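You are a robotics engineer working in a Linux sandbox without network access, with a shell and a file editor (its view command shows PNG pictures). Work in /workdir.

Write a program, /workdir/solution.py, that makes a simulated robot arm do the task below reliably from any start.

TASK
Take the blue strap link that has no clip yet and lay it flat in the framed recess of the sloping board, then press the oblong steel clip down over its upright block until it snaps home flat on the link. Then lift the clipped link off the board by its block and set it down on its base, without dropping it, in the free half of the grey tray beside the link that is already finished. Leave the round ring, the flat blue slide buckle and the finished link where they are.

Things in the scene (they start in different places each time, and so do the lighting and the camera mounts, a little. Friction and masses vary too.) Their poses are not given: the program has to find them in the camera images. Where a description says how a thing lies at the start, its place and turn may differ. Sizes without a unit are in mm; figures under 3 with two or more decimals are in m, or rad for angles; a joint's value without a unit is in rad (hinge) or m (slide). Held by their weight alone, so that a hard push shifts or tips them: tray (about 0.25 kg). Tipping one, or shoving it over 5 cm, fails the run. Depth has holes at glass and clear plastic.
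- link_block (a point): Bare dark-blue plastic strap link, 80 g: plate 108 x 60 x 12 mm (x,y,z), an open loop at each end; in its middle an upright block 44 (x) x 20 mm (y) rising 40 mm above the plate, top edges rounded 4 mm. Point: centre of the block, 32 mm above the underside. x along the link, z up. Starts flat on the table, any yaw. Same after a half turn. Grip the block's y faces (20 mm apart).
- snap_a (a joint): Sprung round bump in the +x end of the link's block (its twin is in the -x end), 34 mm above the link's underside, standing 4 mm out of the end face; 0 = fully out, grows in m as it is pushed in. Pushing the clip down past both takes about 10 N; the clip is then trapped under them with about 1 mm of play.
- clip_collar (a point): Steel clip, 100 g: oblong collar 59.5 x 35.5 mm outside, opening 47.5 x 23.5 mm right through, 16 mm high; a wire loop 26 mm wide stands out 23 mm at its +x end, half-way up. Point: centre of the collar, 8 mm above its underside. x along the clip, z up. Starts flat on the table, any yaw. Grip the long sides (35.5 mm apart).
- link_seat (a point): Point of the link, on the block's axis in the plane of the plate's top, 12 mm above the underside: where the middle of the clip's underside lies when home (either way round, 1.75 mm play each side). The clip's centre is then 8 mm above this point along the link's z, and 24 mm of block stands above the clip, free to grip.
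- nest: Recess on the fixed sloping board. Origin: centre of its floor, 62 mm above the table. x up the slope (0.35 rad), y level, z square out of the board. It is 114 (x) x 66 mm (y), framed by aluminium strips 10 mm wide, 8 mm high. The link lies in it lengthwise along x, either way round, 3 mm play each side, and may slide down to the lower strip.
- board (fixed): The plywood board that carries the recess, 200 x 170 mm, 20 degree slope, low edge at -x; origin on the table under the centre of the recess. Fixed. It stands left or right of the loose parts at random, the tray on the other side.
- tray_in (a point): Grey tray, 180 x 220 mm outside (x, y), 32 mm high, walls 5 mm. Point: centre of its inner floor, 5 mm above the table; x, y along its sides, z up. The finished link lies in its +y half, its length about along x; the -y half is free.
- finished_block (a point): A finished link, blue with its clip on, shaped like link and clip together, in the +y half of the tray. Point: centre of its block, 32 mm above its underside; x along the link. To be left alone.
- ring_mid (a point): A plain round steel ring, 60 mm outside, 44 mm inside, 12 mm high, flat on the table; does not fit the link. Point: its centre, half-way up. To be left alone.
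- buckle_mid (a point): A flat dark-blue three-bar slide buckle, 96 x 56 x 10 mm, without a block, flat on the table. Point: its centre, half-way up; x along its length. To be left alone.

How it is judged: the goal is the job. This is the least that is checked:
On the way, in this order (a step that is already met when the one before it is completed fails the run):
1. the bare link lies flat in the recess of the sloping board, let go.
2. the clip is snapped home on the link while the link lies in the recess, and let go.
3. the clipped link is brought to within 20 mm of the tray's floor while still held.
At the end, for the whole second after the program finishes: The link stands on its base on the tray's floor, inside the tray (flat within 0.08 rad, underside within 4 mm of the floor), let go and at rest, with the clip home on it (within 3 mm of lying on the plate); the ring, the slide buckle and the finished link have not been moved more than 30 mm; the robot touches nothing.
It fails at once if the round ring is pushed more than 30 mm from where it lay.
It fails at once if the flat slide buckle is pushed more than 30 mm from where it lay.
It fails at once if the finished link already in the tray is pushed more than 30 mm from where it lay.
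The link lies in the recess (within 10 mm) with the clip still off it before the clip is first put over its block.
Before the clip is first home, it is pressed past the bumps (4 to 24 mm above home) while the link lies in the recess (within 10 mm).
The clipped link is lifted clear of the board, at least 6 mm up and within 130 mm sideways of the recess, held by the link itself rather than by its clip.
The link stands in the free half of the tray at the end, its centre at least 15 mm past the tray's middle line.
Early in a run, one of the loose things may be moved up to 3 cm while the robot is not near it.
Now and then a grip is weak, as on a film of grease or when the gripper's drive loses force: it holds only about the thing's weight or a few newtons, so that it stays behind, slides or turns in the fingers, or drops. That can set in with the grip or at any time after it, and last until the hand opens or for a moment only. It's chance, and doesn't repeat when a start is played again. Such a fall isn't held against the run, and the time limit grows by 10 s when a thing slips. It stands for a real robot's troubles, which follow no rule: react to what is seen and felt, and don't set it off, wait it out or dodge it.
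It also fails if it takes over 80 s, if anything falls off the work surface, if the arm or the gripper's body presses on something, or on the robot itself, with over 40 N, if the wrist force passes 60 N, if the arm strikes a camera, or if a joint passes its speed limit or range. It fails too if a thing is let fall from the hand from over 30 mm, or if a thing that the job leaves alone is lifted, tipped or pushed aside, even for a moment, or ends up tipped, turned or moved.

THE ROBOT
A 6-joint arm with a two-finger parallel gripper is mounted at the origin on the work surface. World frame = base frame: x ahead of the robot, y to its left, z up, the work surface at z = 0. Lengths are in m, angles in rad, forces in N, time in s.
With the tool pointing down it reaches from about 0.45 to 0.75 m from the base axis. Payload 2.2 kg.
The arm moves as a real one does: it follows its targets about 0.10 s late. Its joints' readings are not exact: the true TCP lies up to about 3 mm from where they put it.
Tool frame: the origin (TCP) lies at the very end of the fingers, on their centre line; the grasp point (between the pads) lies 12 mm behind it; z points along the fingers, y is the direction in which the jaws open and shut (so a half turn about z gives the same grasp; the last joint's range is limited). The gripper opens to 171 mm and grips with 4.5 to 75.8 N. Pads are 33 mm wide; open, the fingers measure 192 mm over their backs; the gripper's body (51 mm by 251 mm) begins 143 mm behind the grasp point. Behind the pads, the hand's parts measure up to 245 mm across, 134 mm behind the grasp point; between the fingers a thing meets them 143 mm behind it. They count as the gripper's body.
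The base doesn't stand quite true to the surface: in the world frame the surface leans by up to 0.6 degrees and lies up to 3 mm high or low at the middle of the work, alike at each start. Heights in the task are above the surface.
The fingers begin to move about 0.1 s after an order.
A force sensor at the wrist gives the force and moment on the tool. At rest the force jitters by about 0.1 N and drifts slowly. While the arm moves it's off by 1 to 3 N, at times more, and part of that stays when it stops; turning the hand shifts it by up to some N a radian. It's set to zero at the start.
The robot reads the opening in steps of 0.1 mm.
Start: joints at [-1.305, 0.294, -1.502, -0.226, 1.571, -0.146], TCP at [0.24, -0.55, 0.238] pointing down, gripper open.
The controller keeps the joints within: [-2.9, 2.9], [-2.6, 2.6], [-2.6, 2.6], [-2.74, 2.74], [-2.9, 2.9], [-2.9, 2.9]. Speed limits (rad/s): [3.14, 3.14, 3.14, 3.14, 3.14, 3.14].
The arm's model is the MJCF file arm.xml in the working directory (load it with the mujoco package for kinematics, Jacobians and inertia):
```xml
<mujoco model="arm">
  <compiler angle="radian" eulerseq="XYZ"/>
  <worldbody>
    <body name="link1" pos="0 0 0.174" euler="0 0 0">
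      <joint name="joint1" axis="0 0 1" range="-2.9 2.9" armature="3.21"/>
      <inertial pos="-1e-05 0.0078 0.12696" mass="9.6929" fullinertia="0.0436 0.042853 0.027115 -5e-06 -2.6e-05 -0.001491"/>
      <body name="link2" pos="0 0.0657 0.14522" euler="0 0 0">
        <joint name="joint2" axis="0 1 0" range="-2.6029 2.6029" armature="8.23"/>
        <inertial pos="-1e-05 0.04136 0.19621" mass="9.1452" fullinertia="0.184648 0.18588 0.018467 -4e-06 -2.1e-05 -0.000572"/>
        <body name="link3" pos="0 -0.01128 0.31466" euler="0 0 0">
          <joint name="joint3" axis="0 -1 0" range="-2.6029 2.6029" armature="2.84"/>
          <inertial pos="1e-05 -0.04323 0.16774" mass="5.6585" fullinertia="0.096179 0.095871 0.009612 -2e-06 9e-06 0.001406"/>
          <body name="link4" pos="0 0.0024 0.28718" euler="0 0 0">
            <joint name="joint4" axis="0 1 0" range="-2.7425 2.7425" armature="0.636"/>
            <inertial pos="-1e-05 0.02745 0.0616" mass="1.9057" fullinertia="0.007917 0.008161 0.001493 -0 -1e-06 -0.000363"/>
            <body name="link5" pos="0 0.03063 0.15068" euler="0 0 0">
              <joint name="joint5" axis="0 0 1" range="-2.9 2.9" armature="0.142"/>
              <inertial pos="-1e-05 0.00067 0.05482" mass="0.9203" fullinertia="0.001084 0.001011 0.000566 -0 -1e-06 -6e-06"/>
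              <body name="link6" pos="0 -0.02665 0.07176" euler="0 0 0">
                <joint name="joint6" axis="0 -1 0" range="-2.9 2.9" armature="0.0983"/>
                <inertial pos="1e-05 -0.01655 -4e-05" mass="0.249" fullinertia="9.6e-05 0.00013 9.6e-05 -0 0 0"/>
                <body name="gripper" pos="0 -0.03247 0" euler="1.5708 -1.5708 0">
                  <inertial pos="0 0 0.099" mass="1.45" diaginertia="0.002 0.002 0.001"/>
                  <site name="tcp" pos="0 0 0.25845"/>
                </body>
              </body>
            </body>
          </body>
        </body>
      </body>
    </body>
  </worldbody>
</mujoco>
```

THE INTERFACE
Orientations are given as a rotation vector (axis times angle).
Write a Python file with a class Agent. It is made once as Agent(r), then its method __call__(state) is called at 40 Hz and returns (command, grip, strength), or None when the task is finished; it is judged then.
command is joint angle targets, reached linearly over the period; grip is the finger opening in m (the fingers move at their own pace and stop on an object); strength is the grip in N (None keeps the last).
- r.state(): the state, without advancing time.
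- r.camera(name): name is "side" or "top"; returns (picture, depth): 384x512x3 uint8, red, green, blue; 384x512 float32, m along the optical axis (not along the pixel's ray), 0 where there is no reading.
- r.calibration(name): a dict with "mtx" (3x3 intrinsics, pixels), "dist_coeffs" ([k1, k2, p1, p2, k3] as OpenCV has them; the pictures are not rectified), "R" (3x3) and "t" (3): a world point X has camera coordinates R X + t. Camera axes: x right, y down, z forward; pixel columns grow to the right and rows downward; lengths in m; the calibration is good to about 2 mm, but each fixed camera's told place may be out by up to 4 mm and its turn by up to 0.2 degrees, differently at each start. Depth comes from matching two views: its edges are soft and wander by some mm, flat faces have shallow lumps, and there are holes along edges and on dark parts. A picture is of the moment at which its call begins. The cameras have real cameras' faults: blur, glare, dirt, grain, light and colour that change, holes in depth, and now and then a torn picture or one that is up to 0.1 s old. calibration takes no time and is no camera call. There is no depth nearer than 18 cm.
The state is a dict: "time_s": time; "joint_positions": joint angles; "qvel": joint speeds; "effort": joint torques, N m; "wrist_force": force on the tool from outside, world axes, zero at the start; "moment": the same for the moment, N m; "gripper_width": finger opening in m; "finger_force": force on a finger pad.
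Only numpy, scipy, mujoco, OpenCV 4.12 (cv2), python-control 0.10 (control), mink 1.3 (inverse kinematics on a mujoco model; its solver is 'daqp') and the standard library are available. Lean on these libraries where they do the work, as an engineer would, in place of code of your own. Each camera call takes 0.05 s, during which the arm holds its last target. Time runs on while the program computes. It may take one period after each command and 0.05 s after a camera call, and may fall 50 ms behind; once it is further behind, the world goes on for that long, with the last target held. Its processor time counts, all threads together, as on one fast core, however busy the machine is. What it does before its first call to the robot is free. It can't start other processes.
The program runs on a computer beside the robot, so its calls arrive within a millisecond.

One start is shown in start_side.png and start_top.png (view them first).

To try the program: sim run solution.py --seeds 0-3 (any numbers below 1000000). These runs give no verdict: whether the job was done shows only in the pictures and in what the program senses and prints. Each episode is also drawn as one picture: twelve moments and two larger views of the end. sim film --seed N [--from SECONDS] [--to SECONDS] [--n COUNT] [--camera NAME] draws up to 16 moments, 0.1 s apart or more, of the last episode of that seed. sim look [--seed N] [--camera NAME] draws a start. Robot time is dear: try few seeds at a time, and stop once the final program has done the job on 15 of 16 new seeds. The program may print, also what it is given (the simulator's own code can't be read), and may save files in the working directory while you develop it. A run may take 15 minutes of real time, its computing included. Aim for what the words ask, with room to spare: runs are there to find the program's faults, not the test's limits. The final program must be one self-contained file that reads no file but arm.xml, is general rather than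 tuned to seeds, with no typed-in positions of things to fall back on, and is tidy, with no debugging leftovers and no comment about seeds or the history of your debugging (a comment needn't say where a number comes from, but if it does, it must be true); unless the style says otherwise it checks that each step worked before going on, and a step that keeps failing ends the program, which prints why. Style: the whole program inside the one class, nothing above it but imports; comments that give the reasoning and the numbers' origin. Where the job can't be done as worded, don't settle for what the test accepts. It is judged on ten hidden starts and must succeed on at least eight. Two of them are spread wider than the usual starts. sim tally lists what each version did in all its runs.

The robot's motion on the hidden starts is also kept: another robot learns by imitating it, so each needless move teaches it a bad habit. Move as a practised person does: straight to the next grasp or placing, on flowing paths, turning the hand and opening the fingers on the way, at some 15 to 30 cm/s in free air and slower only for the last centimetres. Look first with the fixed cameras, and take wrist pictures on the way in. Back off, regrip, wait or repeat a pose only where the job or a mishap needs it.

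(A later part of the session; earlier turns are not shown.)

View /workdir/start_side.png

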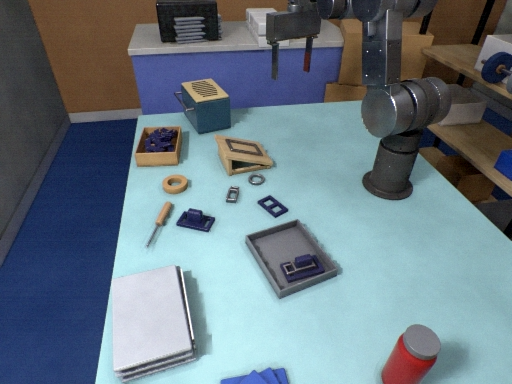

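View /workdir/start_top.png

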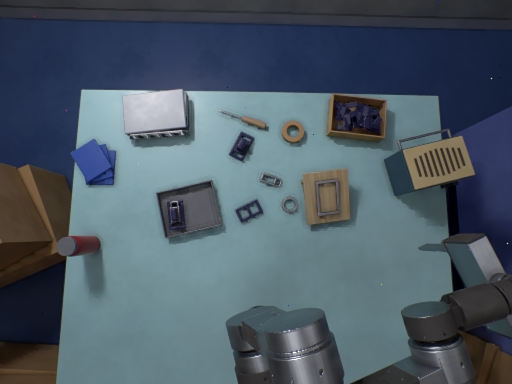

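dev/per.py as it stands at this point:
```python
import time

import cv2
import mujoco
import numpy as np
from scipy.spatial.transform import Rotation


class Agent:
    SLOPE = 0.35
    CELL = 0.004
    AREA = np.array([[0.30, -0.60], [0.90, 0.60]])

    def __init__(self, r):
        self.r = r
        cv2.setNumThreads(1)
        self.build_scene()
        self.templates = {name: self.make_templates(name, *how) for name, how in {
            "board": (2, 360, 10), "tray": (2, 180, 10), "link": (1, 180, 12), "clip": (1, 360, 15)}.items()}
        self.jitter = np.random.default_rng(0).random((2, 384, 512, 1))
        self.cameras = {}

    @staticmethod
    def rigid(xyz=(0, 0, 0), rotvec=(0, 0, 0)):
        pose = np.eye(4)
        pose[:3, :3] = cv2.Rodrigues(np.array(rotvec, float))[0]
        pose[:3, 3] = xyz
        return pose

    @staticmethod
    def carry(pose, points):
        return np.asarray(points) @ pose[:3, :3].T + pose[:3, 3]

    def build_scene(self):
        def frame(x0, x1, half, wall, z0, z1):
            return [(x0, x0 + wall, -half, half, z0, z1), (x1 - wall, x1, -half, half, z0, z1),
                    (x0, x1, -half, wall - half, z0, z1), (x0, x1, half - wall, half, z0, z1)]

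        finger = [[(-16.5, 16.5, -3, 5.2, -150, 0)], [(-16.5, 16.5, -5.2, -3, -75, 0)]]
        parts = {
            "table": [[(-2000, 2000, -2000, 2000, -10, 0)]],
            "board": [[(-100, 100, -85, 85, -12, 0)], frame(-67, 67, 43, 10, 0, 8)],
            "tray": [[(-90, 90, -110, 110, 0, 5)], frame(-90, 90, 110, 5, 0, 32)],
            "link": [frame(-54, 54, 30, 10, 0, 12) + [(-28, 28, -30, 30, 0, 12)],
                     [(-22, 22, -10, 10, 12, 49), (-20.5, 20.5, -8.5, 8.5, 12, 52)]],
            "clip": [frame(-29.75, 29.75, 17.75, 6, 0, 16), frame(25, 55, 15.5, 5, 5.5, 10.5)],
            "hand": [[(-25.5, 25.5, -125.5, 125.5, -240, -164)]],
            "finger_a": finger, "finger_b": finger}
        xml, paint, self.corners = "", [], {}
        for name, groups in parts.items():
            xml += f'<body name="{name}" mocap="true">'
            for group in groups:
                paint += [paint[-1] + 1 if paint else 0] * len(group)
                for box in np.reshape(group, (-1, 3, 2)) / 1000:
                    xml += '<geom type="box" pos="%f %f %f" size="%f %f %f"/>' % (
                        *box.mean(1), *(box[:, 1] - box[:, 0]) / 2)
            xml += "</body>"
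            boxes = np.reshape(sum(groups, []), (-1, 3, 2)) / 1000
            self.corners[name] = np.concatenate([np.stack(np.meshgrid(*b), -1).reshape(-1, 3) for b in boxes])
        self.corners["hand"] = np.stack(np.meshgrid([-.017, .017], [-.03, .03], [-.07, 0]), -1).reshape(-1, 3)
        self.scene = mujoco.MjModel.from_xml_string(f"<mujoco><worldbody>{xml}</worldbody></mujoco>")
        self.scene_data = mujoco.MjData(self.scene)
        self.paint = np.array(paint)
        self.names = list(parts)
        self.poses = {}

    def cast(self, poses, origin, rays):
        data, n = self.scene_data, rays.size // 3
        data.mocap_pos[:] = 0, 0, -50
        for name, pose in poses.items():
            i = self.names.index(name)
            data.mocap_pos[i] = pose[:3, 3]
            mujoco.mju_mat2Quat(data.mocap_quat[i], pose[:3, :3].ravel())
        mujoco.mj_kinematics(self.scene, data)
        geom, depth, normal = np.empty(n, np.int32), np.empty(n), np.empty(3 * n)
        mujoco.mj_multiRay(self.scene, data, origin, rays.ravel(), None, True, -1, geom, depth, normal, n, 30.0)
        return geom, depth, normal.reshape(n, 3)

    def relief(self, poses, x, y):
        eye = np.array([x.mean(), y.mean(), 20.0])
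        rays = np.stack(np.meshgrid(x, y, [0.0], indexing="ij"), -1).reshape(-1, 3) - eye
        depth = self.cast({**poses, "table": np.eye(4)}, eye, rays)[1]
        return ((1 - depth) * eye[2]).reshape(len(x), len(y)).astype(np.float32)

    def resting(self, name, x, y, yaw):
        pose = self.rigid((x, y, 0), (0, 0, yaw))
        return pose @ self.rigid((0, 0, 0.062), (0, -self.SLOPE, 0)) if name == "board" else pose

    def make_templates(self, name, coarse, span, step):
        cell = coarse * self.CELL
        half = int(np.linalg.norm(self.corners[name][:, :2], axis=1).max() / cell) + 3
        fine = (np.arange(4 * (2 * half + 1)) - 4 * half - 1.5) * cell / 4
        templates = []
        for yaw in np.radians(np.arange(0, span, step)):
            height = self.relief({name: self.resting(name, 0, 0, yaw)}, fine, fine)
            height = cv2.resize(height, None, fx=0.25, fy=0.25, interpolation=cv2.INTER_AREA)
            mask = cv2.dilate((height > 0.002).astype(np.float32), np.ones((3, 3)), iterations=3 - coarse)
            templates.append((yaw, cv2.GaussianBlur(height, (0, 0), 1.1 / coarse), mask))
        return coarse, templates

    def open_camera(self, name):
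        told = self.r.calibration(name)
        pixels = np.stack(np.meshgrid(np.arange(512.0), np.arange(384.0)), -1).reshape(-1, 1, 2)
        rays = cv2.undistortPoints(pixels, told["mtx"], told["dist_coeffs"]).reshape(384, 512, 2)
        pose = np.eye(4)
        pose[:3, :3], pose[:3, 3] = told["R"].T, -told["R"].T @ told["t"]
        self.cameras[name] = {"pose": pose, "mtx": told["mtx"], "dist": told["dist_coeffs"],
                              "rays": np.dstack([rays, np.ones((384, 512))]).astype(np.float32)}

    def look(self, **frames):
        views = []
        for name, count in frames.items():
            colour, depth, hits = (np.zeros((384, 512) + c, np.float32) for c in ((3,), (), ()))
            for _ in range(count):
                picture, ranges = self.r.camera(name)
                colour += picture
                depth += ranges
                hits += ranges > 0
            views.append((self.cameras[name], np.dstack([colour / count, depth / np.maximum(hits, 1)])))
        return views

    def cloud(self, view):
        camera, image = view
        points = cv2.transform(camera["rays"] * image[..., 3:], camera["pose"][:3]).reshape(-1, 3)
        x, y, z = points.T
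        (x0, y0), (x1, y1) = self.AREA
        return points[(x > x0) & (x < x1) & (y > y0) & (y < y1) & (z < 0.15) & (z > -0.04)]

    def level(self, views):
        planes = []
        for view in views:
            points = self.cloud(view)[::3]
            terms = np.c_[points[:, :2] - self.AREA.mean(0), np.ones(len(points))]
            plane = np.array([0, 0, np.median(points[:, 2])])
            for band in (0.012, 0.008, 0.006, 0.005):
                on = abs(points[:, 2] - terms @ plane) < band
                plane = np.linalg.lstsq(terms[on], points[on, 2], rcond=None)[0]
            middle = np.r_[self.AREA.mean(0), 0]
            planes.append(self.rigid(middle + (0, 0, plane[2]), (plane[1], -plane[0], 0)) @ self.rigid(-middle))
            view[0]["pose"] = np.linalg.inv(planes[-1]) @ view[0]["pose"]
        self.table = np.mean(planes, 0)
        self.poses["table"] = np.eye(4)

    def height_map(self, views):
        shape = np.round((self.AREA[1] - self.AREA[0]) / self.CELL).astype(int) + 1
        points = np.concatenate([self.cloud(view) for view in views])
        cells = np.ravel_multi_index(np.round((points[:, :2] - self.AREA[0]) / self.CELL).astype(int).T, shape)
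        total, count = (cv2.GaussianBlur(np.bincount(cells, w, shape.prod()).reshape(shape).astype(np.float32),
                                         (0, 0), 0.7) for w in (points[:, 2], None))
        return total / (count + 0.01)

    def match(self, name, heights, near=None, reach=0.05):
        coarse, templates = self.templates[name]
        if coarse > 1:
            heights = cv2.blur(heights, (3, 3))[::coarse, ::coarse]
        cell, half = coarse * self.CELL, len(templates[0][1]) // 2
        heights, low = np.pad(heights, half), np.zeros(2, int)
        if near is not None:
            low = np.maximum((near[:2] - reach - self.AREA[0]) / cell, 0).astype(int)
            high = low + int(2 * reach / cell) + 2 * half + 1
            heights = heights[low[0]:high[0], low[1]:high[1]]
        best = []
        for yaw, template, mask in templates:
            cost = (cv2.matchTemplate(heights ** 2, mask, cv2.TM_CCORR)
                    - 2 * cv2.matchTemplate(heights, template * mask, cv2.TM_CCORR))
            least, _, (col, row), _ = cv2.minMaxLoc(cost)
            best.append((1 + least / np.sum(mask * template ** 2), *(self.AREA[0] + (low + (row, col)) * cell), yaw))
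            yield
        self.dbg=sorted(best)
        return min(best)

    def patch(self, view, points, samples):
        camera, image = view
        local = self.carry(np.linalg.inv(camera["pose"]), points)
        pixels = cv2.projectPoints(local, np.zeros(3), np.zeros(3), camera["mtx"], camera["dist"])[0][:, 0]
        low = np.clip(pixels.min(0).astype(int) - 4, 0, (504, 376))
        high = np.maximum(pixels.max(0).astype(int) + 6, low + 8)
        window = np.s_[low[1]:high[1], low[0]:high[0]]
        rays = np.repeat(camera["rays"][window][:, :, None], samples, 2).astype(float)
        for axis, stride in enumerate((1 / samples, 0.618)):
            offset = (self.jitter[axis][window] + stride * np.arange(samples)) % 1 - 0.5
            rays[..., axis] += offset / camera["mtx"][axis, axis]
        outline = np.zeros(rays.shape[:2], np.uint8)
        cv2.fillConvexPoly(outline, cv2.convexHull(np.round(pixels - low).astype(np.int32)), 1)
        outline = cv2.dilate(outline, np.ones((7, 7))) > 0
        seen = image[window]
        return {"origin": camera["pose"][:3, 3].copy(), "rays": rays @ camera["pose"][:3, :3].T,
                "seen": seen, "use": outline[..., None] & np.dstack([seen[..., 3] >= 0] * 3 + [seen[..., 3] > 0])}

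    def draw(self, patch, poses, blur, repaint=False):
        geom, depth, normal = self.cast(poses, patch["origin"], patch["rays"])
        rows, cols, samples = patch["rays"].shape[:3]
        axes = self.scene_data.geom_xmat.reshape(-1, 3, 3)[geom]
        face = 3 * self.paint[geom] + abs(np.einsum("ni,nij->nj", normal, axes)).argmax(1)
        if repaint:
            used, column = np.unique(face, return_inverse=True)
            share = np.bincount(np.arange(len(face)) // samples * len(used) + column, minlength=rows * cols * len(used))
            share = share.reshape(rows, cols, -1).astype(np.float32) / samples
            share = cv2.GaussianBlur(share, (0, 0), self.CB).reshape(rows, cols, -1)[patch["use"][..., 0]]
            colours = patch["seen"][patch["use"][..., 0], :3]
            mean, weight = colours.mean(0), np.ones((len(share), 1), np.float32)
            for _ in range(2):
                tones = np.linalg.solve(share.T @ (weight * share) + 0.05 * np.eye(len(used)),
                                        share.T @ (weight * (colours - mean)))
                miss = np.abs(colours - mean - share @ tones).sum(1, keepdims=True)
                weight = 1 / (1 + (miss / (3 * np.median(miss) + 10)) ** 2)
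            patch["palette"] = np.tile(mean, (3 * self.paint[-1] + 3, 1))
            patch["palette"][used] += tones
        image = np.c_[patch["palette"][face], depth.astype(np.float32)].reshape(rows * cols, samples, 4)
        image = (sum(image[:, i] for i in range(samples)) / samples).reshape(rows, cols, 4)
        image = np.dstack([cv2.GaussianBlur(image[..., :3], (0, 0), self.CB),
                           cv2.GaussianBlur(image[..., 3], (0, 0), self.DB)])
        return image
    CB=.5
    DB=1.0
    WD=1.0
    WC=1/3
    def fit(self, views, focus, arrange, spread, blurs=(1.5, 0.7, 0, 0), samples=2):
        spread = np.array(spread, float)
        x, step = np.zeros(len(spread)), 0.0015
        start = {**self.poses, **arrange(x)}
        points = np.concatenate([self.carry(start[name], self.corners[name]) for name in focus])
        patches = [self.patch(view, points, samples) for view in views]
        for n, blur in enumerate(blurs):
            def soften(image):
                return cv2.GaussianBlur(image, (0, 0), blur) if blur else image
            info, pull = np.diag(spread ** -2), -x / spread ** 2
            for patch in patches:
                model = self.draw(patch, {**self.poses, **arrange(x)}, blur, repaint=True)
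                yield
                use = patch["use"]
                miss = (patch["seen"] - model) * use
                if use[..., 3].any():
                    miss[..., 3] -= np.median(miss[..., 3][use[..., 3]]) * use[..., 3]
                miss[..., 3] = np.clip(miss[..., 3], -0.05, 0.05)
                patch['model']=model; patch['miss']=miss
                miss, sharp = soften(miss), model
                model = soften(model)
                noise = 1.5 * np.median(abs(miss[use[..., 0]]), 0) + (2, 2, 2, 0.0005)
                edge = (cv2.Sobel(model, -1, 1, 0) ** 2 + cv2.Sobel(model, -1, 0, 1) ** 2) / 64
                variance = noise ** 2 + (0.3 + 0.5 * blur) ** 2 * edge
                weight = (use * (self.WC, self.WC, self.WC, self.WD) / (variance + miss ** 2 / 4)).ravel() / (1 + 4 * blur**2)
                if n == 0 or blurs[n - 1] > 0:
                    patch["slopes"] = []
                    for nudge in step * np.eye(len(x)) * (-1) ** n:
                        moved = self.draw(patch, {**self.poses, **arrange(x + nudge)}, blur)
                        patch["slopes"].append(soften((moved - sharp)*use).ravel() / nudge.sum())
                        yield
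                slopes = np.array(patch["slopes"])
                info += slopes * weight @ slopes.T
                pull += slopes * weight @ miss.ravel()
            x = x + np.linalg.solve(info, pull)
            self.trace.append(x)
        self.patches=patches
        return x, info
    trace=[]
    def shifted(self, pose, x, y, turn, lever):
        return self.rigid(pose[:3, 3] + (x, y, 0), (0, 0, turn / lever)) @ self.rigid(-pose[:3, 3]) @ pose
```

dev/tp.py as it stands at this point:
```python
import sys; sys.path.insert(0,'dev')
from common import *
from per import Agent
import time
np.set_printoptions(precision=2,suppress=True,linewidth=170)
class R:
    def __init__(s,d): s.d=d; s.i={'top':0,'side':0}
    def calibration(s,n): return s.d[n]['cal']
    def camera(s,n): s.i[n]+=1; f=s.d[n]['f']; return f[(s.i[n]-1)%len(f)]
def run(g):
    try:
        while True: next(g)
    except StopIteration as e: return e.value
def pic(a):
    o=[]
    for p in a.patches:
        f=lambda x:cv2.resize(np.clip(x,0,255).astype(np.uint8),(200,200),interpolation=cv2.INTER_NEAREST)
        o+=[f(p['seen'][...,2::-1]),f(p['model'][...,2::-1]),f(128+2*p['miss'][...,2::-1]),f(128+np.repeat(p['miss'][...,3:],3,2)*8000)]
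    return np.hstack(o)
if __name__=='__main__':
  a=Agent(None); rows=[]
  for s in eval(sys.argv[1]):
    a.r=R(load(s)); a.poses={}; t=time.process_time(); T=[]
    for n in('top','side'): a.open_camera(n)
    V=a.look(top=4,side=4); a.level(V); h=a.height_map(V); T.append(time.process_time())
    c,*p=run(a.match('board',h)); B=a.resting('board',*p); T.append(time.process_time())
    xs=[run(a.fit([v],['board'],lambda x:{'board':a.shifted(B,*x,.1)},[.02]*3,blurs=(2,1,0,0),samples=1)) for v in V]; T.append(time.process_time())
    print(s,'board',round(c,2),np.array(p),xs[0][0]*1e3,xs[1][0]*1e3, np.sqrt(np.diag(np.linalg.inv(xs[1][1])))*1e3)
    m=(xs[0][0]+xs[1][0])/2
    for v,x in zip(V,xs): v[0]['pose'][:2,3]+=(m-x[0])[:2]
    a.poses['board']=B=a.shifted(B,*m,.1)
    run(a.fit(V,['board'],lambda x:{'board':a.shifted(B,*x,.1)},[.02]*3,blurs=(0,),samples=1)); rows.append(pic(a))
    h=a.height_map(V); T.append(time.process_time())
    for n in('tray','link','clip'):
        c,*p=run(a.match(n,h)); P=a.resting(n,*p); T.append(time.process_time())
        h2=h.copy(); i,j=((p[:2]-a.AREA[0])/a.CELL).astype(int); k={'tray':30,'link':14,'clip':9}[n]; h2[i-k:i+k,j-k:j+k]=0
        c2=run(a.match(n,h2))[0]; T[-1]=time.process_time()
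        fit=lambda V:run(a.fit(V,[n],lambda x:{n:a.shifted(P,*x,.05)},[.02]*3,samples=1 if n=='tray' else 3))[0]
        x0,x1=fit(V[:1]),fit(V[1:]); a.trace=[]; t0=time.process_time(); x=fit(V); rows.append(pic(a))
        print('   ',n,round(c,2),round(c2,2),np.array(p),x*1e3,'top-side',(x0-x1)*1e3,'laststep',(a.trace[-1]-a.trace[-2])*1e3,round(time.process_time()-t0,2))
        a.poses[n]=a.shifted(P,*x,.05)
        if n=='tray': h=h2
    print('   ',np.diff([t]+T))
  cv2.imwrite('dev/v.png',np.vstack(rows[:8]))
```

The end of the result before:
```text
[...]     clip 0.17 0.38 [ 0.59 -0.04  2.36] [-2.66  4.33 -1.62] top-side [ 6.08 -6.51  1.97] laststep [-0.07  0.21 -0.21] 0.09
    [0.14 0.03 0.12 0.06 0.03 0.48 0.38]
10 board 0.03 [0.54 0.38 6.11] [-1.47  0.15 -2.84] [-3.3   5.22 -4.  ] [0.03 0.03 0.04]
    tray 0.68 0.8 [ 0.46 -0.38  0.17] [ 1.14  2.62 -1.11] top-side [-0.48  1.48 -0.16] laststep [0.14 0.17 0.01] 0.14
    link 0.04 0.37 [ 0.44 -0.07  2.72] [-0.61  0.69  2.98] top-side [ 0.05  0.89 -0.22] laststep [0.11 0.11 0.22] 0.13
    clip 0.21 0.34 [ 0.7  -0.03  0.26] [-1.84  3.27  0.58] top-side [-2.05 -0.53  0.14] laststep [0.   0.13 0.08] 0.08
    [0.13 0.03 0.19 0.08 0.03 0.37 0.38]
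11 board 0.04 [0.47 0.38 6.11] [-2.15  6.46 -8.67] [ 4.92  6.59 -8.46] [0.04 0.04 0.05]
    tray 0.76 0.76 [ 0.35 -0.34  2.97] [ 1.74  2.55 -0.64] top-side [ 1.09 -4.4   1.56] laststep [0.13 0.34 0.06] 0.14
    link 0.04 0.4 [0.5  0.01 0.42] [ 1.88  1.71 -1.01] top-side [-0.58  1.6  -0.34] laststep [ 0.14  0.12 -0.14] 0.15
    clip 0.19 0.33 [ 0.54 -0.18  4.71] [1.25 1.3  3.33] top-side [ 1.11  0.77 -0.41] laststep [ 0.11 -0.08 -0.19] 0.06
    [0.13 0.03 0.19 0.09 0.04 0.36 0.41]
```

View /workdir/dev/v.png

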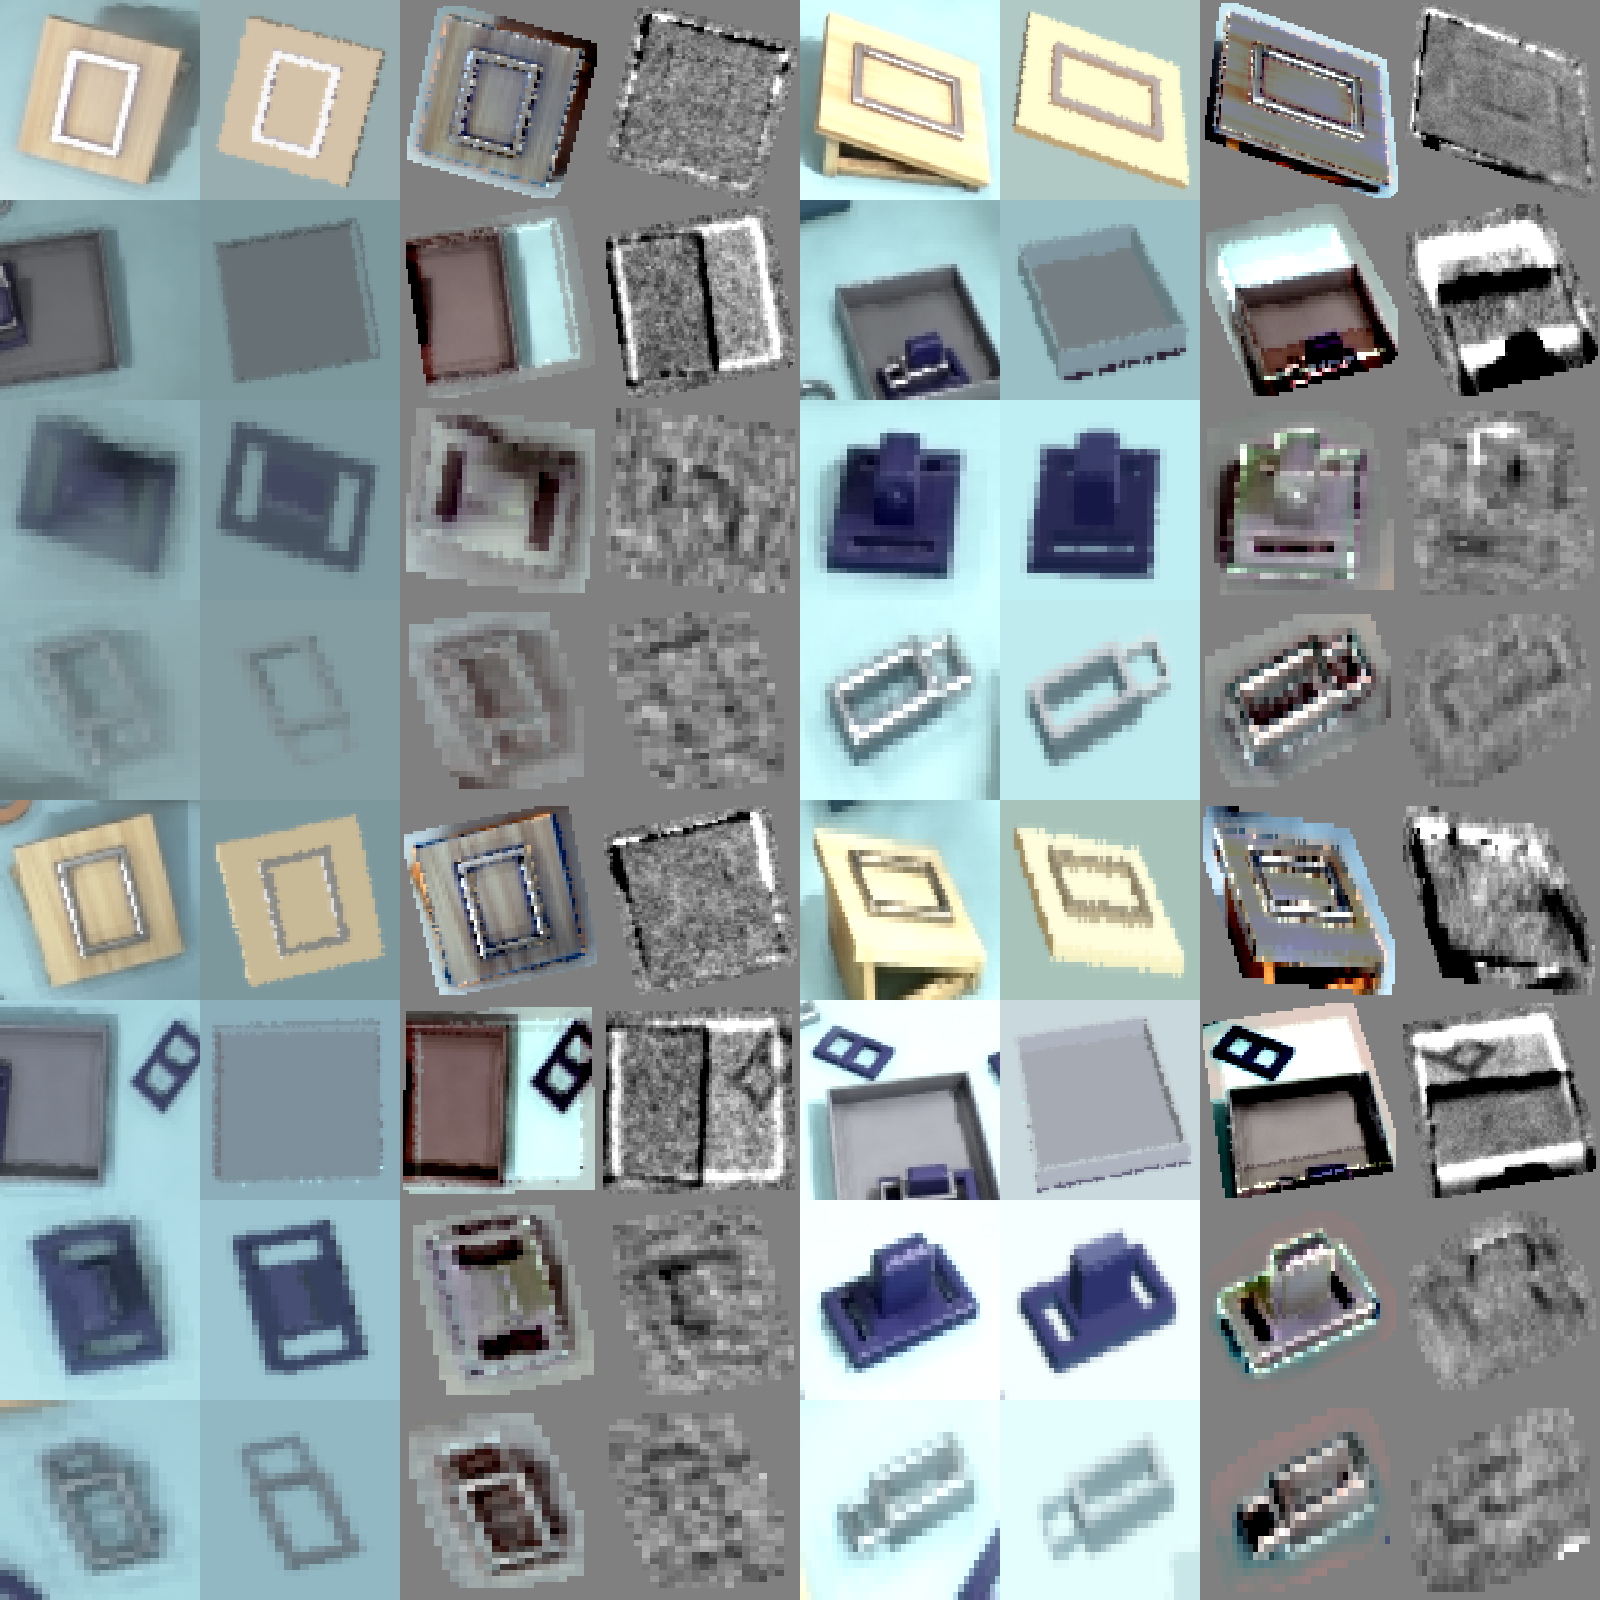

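```bash
cd /workdir; cat > dev/hm.py <<'E'
import sys; sys.path.insert(0,'dev')
from tp import *
a=Agent(None); rows=[]
for s in (5,6,8):
    a.r=R(load(s)); a.poses={}
    for n in('top','side'): a.open_camera(n)
    V=a.look(top=4,side=4); a.level(V)
    rows.append(np.hstack([a.height_map(v) for v in (V[:1],V[1:],V)]))
h=np.vstack(rows)
cv2.imwrite('dev/v.png',cv2.resize(cv2.applyColorMap(np.clip((h+.005)/.04*255,0,255).astype(np.uint8),cv2.COLORMAP_TURBO),None,fx=2.2,fy=2.2))
E
python dev/hm.py
```

View /workdir/dev/v.png

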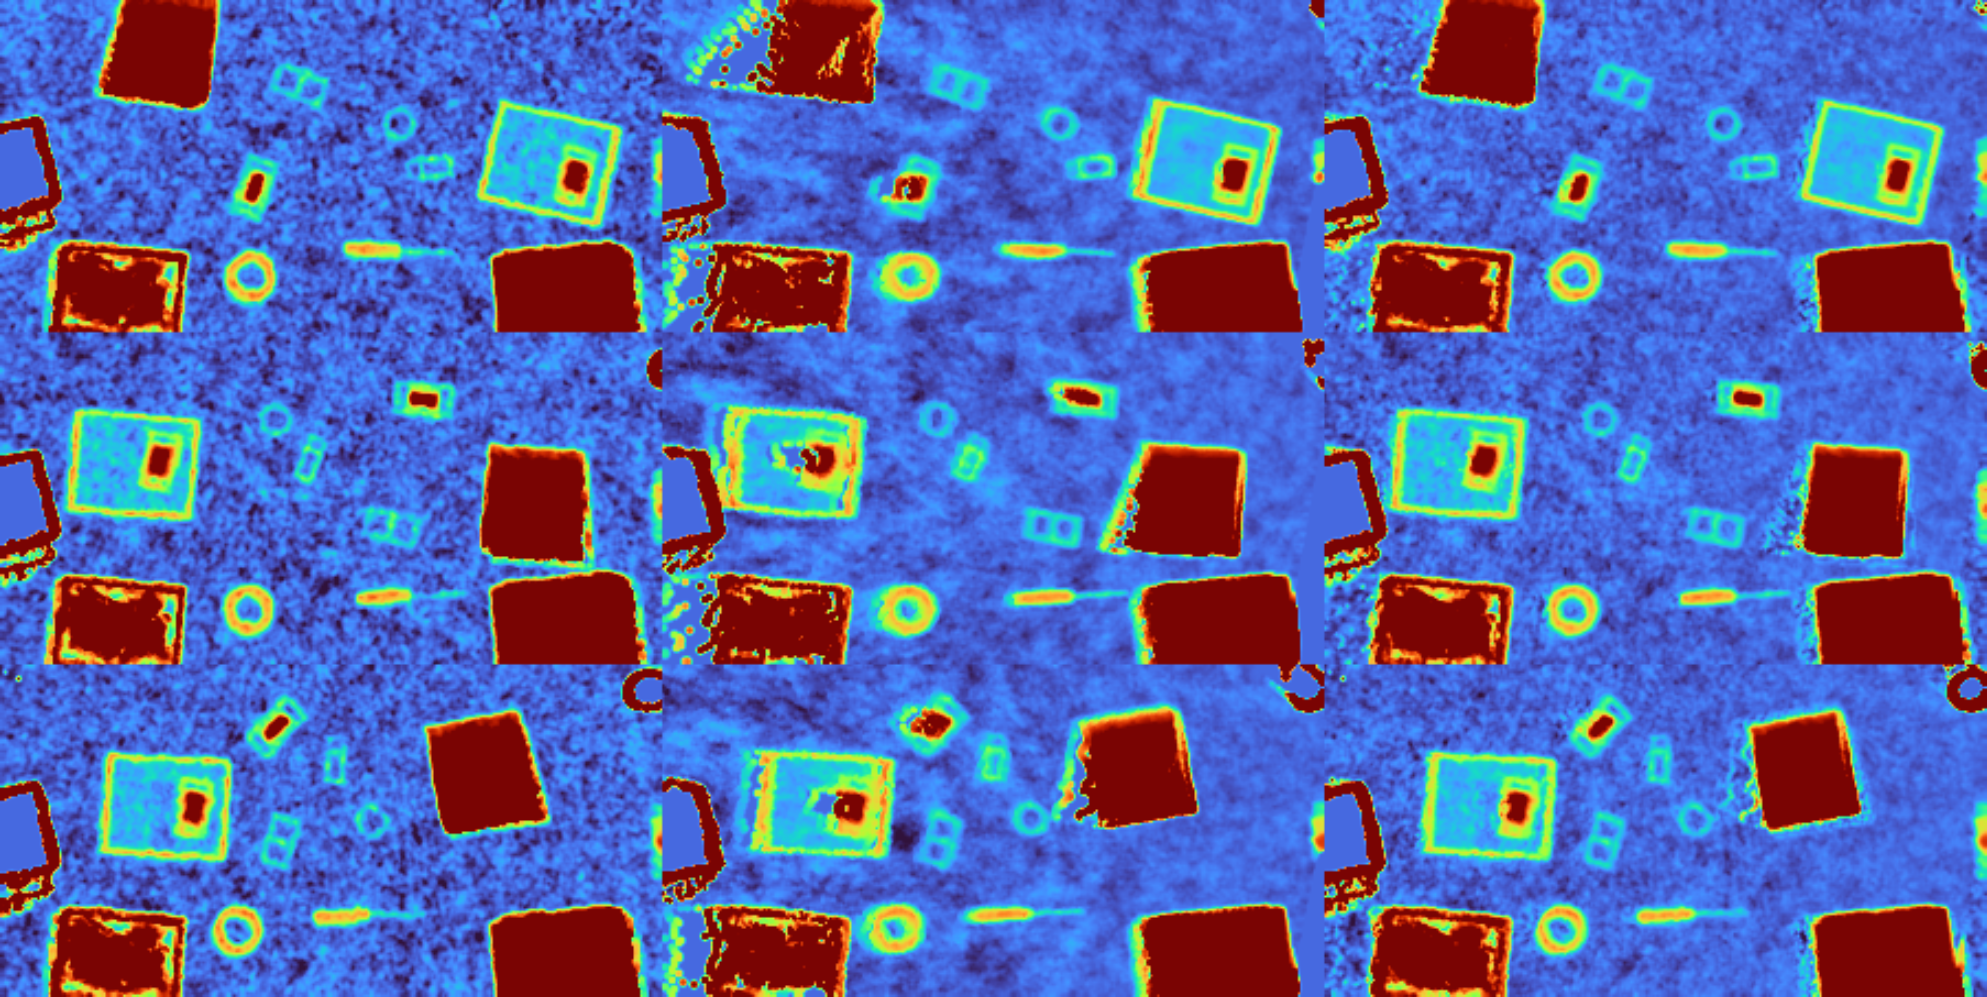

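```bash
cd /workdir; python - <<'E'
s=open('dev/per.py').read()
s=s.replace('[[0.30, -0.60], [0.90, 0.60]]','[[0.22, -0.60], [0.86, 0.60]]')
s=s.replace('"tray": (2, 180, 10)','"tray": (2, 360, 10)')
s=s.replace('''            height = self.relief({name: self.resting(name, 0, 0, yaw)}, fine, fine)
''','''            poses = {name: self.resting(name, 0, 0, yaw)}
            if name == "tray":
                poses["link"] = poses["tray"] @ self.rigid((0, 0.052, 0.005))
            height = self.relief(poses, fine, fine)
''').replace('1.1 / coarse','1.4 / coarse')
i=s.index('    CB=.5'); j=s.index('    trace=[]')
s=s[:i]+'''    CB=.55
    DB=1.0
    WD=1.0
    WC=1/3
    HP=2.5
    def fit(self, views, focus, arrange, spread, blurs=(1.5, 1.5, 0.6, 0.6, 0.6), samples=2):
        spread = np.array(spread, float)
        x, step, sloped_at = np.zeros(len(spread)), 0.0018, None
        start = {**self.poses, **arrange(x)}
        points = np.concatenate([self.carry(start[name], self.corners[name]) for name in focus])
        patches = [self.patch(view, points, samples) for view in views]
        for blur in blurs:
            def soften(image):
                image = cv2.GaussianBlur(image, (0, 0), blur)
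                return image - cv2.GaussianBlur(image, (0, 0), self.HP + 2 * blur) * np.float32([1, 1, 1, 0])
            info, pull = np.diag(spread ** -2), -x / spread ** 2
            stale = sloped_at is None or abs(x - sloped_at).max() > step
            sloped_at = x if stale else sloped_at
            for patch in patches:
                model = self.draw(patch, {**self.poses, **arrange(x)}, blur, repaint=True)
                yield
                if stale:
                    patch["slopes"] = []
                    for nudge in step * np.eye(len(x)):
                        ahead, behind = (self.draw(patch, {**self.poses, **arrange(x + d)}, blur) for d in (nudge,-nudge))
                        patch["slopes"].append((ahead - behind) / (2 * step))
                        yield
                use = patch["use"]
                miss = (patch["seen"] - model) * use
                if use[..., 3].any():
                    miss[..., 3] -= np.median(miss[..., 3][use[..., 3]]) * use[..., 3]
                miss[..., 3] = np.clip(miss[..., 3], -0.05, 0.05)
                patch['model']=model; 
                miss = soften(miss); patch['miss']=miss
                model = cv2.GaussianBlur(model, (0, 0), blur)
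                noise = 1.5 * np.median(abs(miss[use[..., 0]]), 0) + (2, 2, 2, 0.0005)
                edge = (cv2.Sobel(model, -1, 1, 0) ** 2 + cv2.Sobel(model, -1, 0, 1) ** 2) / 64
                variance = noise ** 2 + (0.6 * blur) ** 2 * edge
                weight = (use * (self.WC, self.WC, self.WC, self.WD) / (variance + miss ** 2 / 6)).ravel() / (12 * blur**2)
                slopes = np.array([soften(s * use).ravel() for s in patch["slopes"]])
                info += slopes * weight @ slopes.T
                pull += slopes * weight @ miss.ravel()
            x = x + np.linalg.solve(info, pull)
            self.trace.append(x)
        self.patches=patches
        return x, info
'''+s[j:]
open('dev/per.py','w').write(s)
s=open('dev/tp.py').read()
s=s.replace("blurs=(2,1,0,0),samples=1","blurs=(2,2,1.3,.8,.8,.8),samples=1").replace("blurs=(0,)","blurs=(.7,)").replace("np.sqrt(np.diag(np.linalg.inv(xs[1][1])))*1e3","(a.trace[-1]-a.trace[-2])*1e3")
open('dev/tp.py','w').write(s)
E
export OMP_NUM_THREADS=1 OPENBLAS_NUM_THREADS=1; python dev/tp.py 'range(12)'
```

View /workdir/dev/v.png

```text
0 board 0.04 [0.43 0.36 5.93] [2.9  3.26 5.81] [-1.53  2.89  5.01] [-0.07  0.03  0.03]
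    tray 0.24 0.37 [ 0.47 -0.22  0.17] [-3.77 -0.48 -3.07] top-side [-0.59  0.2  -0.15] laststep [-0.01  0.02  0.01] 0.24
    link 0.06 0.4 [0.52 0.04 1.26] [-2.08 -0.67  2.92] top-side [ 0.1  -0.75  0.48] laststep [-0.03 -0.    0.03] 0.2
    clip 0.2 0.3 [0.6  0.21 3.4 ] [-2.17  0.93  4.05] top-side [ 1.24  0.34 -0.03] laststep [ 0.01  0.01 -0.08] 0.14
    [0.16 0.04 0.37 0.13 0.07 0.59 0.52]
1 board 0.04 [ 0.58 -0.26  0.17] [-0.98 10.72  8.31] [2.52 2.15 6.81] [-0.08 -0.01 -0.02]
    tray 0.19 0.39 [0.57 0.29 0.  ] [ 6.35 -1.71 -2.2 ] top-side [ 1.37 -0.83 -0.57] laststep [ 0.    0.   -0.01] 0.35
    link 0.05 0.42 [0.39 0.16 0.21] [0.77 1.53 0.09] top-side [2.63 0.31 0.74] laststep [-0.01  0.04 -0.05] 0.11
    clip 0.29 0.34 [0.69 0.01 0.26] [-2.12 -0.71  1.83] top-side [ 0.39 -1.01 -0.15] laststep [-0.03  0.02 -0.17] 0.09
    [0.14 0.02 0.19 0.08 0.06 0.78 0.36]
2 board 0.02 [0.48 0.42 6.11] [ 0.84  1.83 -5.66] [ 3.32  6.81 -6.4 ] [ 0.   -0.   -0.05]
    tray 0.18 0.37 [ 0.41 -0.38  6.11] [-4.6   7.08 -2.33] top-side [-0.99  2.24  0.21] laststep [-0.03  0.17 -0.01] 0.17
    link 0.04 0.37 [ 0.54 -0.18  2.51] [-2.59  2.97  0.41] top-side [0.6  1.08 1.14] laststep [-0.04  0.04 -0.01] 0.13
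    clip 0.21 0.3 [ 0.57 -0.02  2.36] [-0.98  2.24 -0.43] top-side [-1.7   2.43  0.7 ] laststep [-0.02 -0.05 -0.03] 0.08
    [0.12 0.02 0.26 0.09 0.05 0.42 0.38]
3 board 0.04 [ 0.42 -0.34  0.  ] [4.73 4.82 4.82] [ 4.14 10.78  2.1 ] [-0.01  0.1   0.12]
    tray 0.13 0.37 [0.5  0.26 6.11] [ 4.13 -0.26  0.26] top-side [-0.29  2.16  0.13] laststep [0.05 0.07 0.01] 0.22
    link 0.05 0.41 [ 0.62 -0.1   0.21] [-0.1   3.66  1.31] top-side [ 0.73  2.4  -0.81] laststep [-0.    0.06 -0.03] 0.12
    clip 0.14 0.36 [0.68 0.04 5.5 ] [-2.44  0.3  -4.09] top-side [0.85 1.56 1.33] laststep [-0.1  -0.02 -0.04] 0.11
    [0.11 0.04 0.22 0.07 0.05 0.51 0.34]
4 board 0.03 [0.56 0.41 6.11] [-2.56  6.96 -8.68] [-0.93  7.92 -7.18] [-0.03  0.05 -0.09]
    tray 0.16 0.42 [ 0.5  -0.34  6.11] [ 0.01 -1.06  0.52] top-side [-4.14  4.01 -0.21] laststep [0.   0.07 0.  ] 0.12
    link 0.08 0.39 [ 0.7  -0.02  0.84] [ 0.29  4.35 -3.63] top-side [-2.53  0.32 -0.22] laststep [ 0.    0.01 -0.04] 0.2
    clip 0.27 0.35 [ 0.57 -0.12  3.14] [0.16 0.85 3.44] top-side [ 0.05 -0.01 -2.53] laststep [-0.17  0.01 -0.18] 0.11
    [0.14 0.03 0.29 0.11 0.05 0.33 0.51]
5 board 0.03 [ 0.38 -0.3   6.11] [-0.8   6.38  4.51] [1.63 6.81 2.  ] [ 0.02 -0.01  0.11]
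    tray 0.17 0.45 [0.6  0.39 5.93] [-3.38  1.82  5.93] top-side [ 1.68 -0.73  0.21] laststep [-0.21  0.07  0.1 ] 0.38
    link 0.04 0.39 [ 0.64 -0.14  2.72] [-0.98  1.97  3.21] top-side [ 0.2  -0.5   0.94] laststep [-0.01  0.02  0.11] 0.15
    clip 0.3 0.31 [0.6  0.19 1.57] [0.97 1.02 3.64] top-side [ 1.8  -2.95  1.85] laststep [0.05 0.05 0.2 ] 0.11
    [0.13 0.03 0.22 0.07 0.05 0.82 0.41]
6 board 0.02 [0.6  0.36 0.  ] [-4.3   3.86 -7.3 ] [-1.58  6.91 -7.81] [-0.03 -0.01 -0.05]
    tray 0.25 0.39 [ 0.52 -0.36  6.11] [13.72  5.01  4.42] top-side [3.26 3.43 0.39] laststep [0.38 0.32 0.21] 0.21
    link 0.04 0.41 [0.42 0.17 1.47] [-0.16  1.33  0.65] top-side [ 2.84 -0.48  1.29] laststep [ 0.    0.   -0.02] 0.12
    clip 0.33 0.38 [ 0.46 -0.1   0.  ] [ 0.45  2.9  -3.18] top-side [-0.49 -5.75  4.62] laststep [ 0.02  0.11 -0.12] 0.09
    [0.14 0.03 0.34 0.09 0.06 0.52 0.38]
7 board 0.03 [ 0.47 -0.38  6.11] [-0.74 14.13  0.82] [ 3.06 14.32 -0.32] [ 0.01  0.18 -0.15]
    tray 0.11 0.4 [0.48 0.38 0.17] [ 1.62  3.1  -0.6 ] top-side [-0.46 -2.13  0.22] laststep [ 0.03  0.02 -0.  ] 0.3
    link 0.04 0.39 [0.63 0.09 0.84] [-1.37  3.12 -3.17] top-side [ 0.41 -1.13 -1.68] laststep [ 0.01  0.04 -0.07] 0.2
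    clip 0.2 0.32 [0.47 0.11 5.5 ] [ 0.07  3.59 -4.64] top-side [-0.29 -2.77  3.29] laststep [ 0.11  0.2  -0.23] 0.14
    [0.14 0.03 0.26 0.08 0.06 0.65 0.48]
8 board 0.03 [0.48 0.27 0.17] [ 2.88 -1.51 -0.04] [ 2.58 -1.59 -1.15] [-0.02  0.05  0.06]
    tray 0.2 0.39 [ 0.56 -0.3   0.  ] [-1.17  6.81 -3.  ] top-side [ 0.63  3.26 -0.28] laststep [ 0.    0.03 -0.  ] 0.23
    link 0.06 0.41 [ 0.41 -0.1   2.3 ] [-0.21  0.72  3.5 ] top-side [0.92 0.75 2.  ] laststep [-0.   -0.07 -0.01] 0.19
    clip 0.19 0.33 [0.48 0.01 3.14] [-1.94 -0.57 -3.64] top-side [ 2.35  0.21 -1.19] laststep [ 0.05  0.02 -0.06] 0.1
    [0.13 0.03 0.24 0.1  0.06 0.54 0.5 ]
9 board 0.04 [ 0.41 -0.41  0.17] [ 1.44 10.4  -0.13] [ 4.69 11.39 -0.48] [ 0.06 -0.05  0.16]
    tray 0.14 0.39 [0.6  0.38 0.17] [ 0.46 -0.27  2.09] top-side [ 6.29 -3.42 -0.5 ] laststep [-0.02  0.04  0.01] 0.33
    link 0.06 0.42 [ 0.5  -0.15  0.42] [-1.22  1.   -0.12] top-side [ 4.9  -1.14  0.36] laststep [-0.01  0.02 -0.02] 0.14
    clip 0.18 0.28 [ 0.59 -0.04  2.36] [-3.27  3.68 -1.72] top-side [ 6.3  -4.52  1.49] laststep [-0.    0.04 -0.03] 0.13
    [0.14 0.03 0.29 0.06 0.06 0.78 0.44]
10 board 0.02 [0.54 0.38 6.11] [-1.85 -0.79 -3.54] [-3.76  5.79 -4.38] [-0.07  0.14  0.06]
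    tray 0.18 0.39 [ 0.45 -0.29  0.17] [-4.67 -0.28 -0.54] top-side [-1.82  2.69 -0.19] laststep [ 0.    0.09 -0.01] 0.21
    link 0.04 0.41 [ 0.44 -0.07  2.72] [-0.6   0.98  3.27] top-side [ 0.29  2.33 -0.46] laststep [-0.02  0.01  0.04] 0.18
    clip 0.27 0.32 [ 0.7  -0.03  0.26] [-1.3  -0.37  0.82] top-side [-0.16  0.64 -0.05] laststep [-0.    0.01 -0.17] 0.08
    [0.15 0.03 0.34 0.12 0.06 0.51 0.5 ]
11 board 0.03 [0.47 0.38 6.11] [ -3.16   7.04 -10.85] [  6.05   7.99 -10.29] [ 0.07 -0.02 -0.04]
    tray 0.13 0.4 [ 0.37 -0.25  6.11] [-2.07  7.28 -0.47] top-side [ 1.73  5.88 -0.42] laststep [ 0.07  0.49 -0.04] 0.25
    link 0.03 0.38 [0.5  0.01 0.42] [ 0.7   1.32 -1.34] top-side [ 1.38  2.26 -0.34] laststep [-0.03  0.05 -0.03] 0.14
    clip 0.25 0.31 [ 0.55 -0.18  4.71] [-2.77  1.43  3.55] top-side [4.17 1.55 1.14] laststep [-0.06 -0.06 -0.21] 0.12
    [0.13 0.03 0.37 0.12 0.06 0.58 0.43]
```

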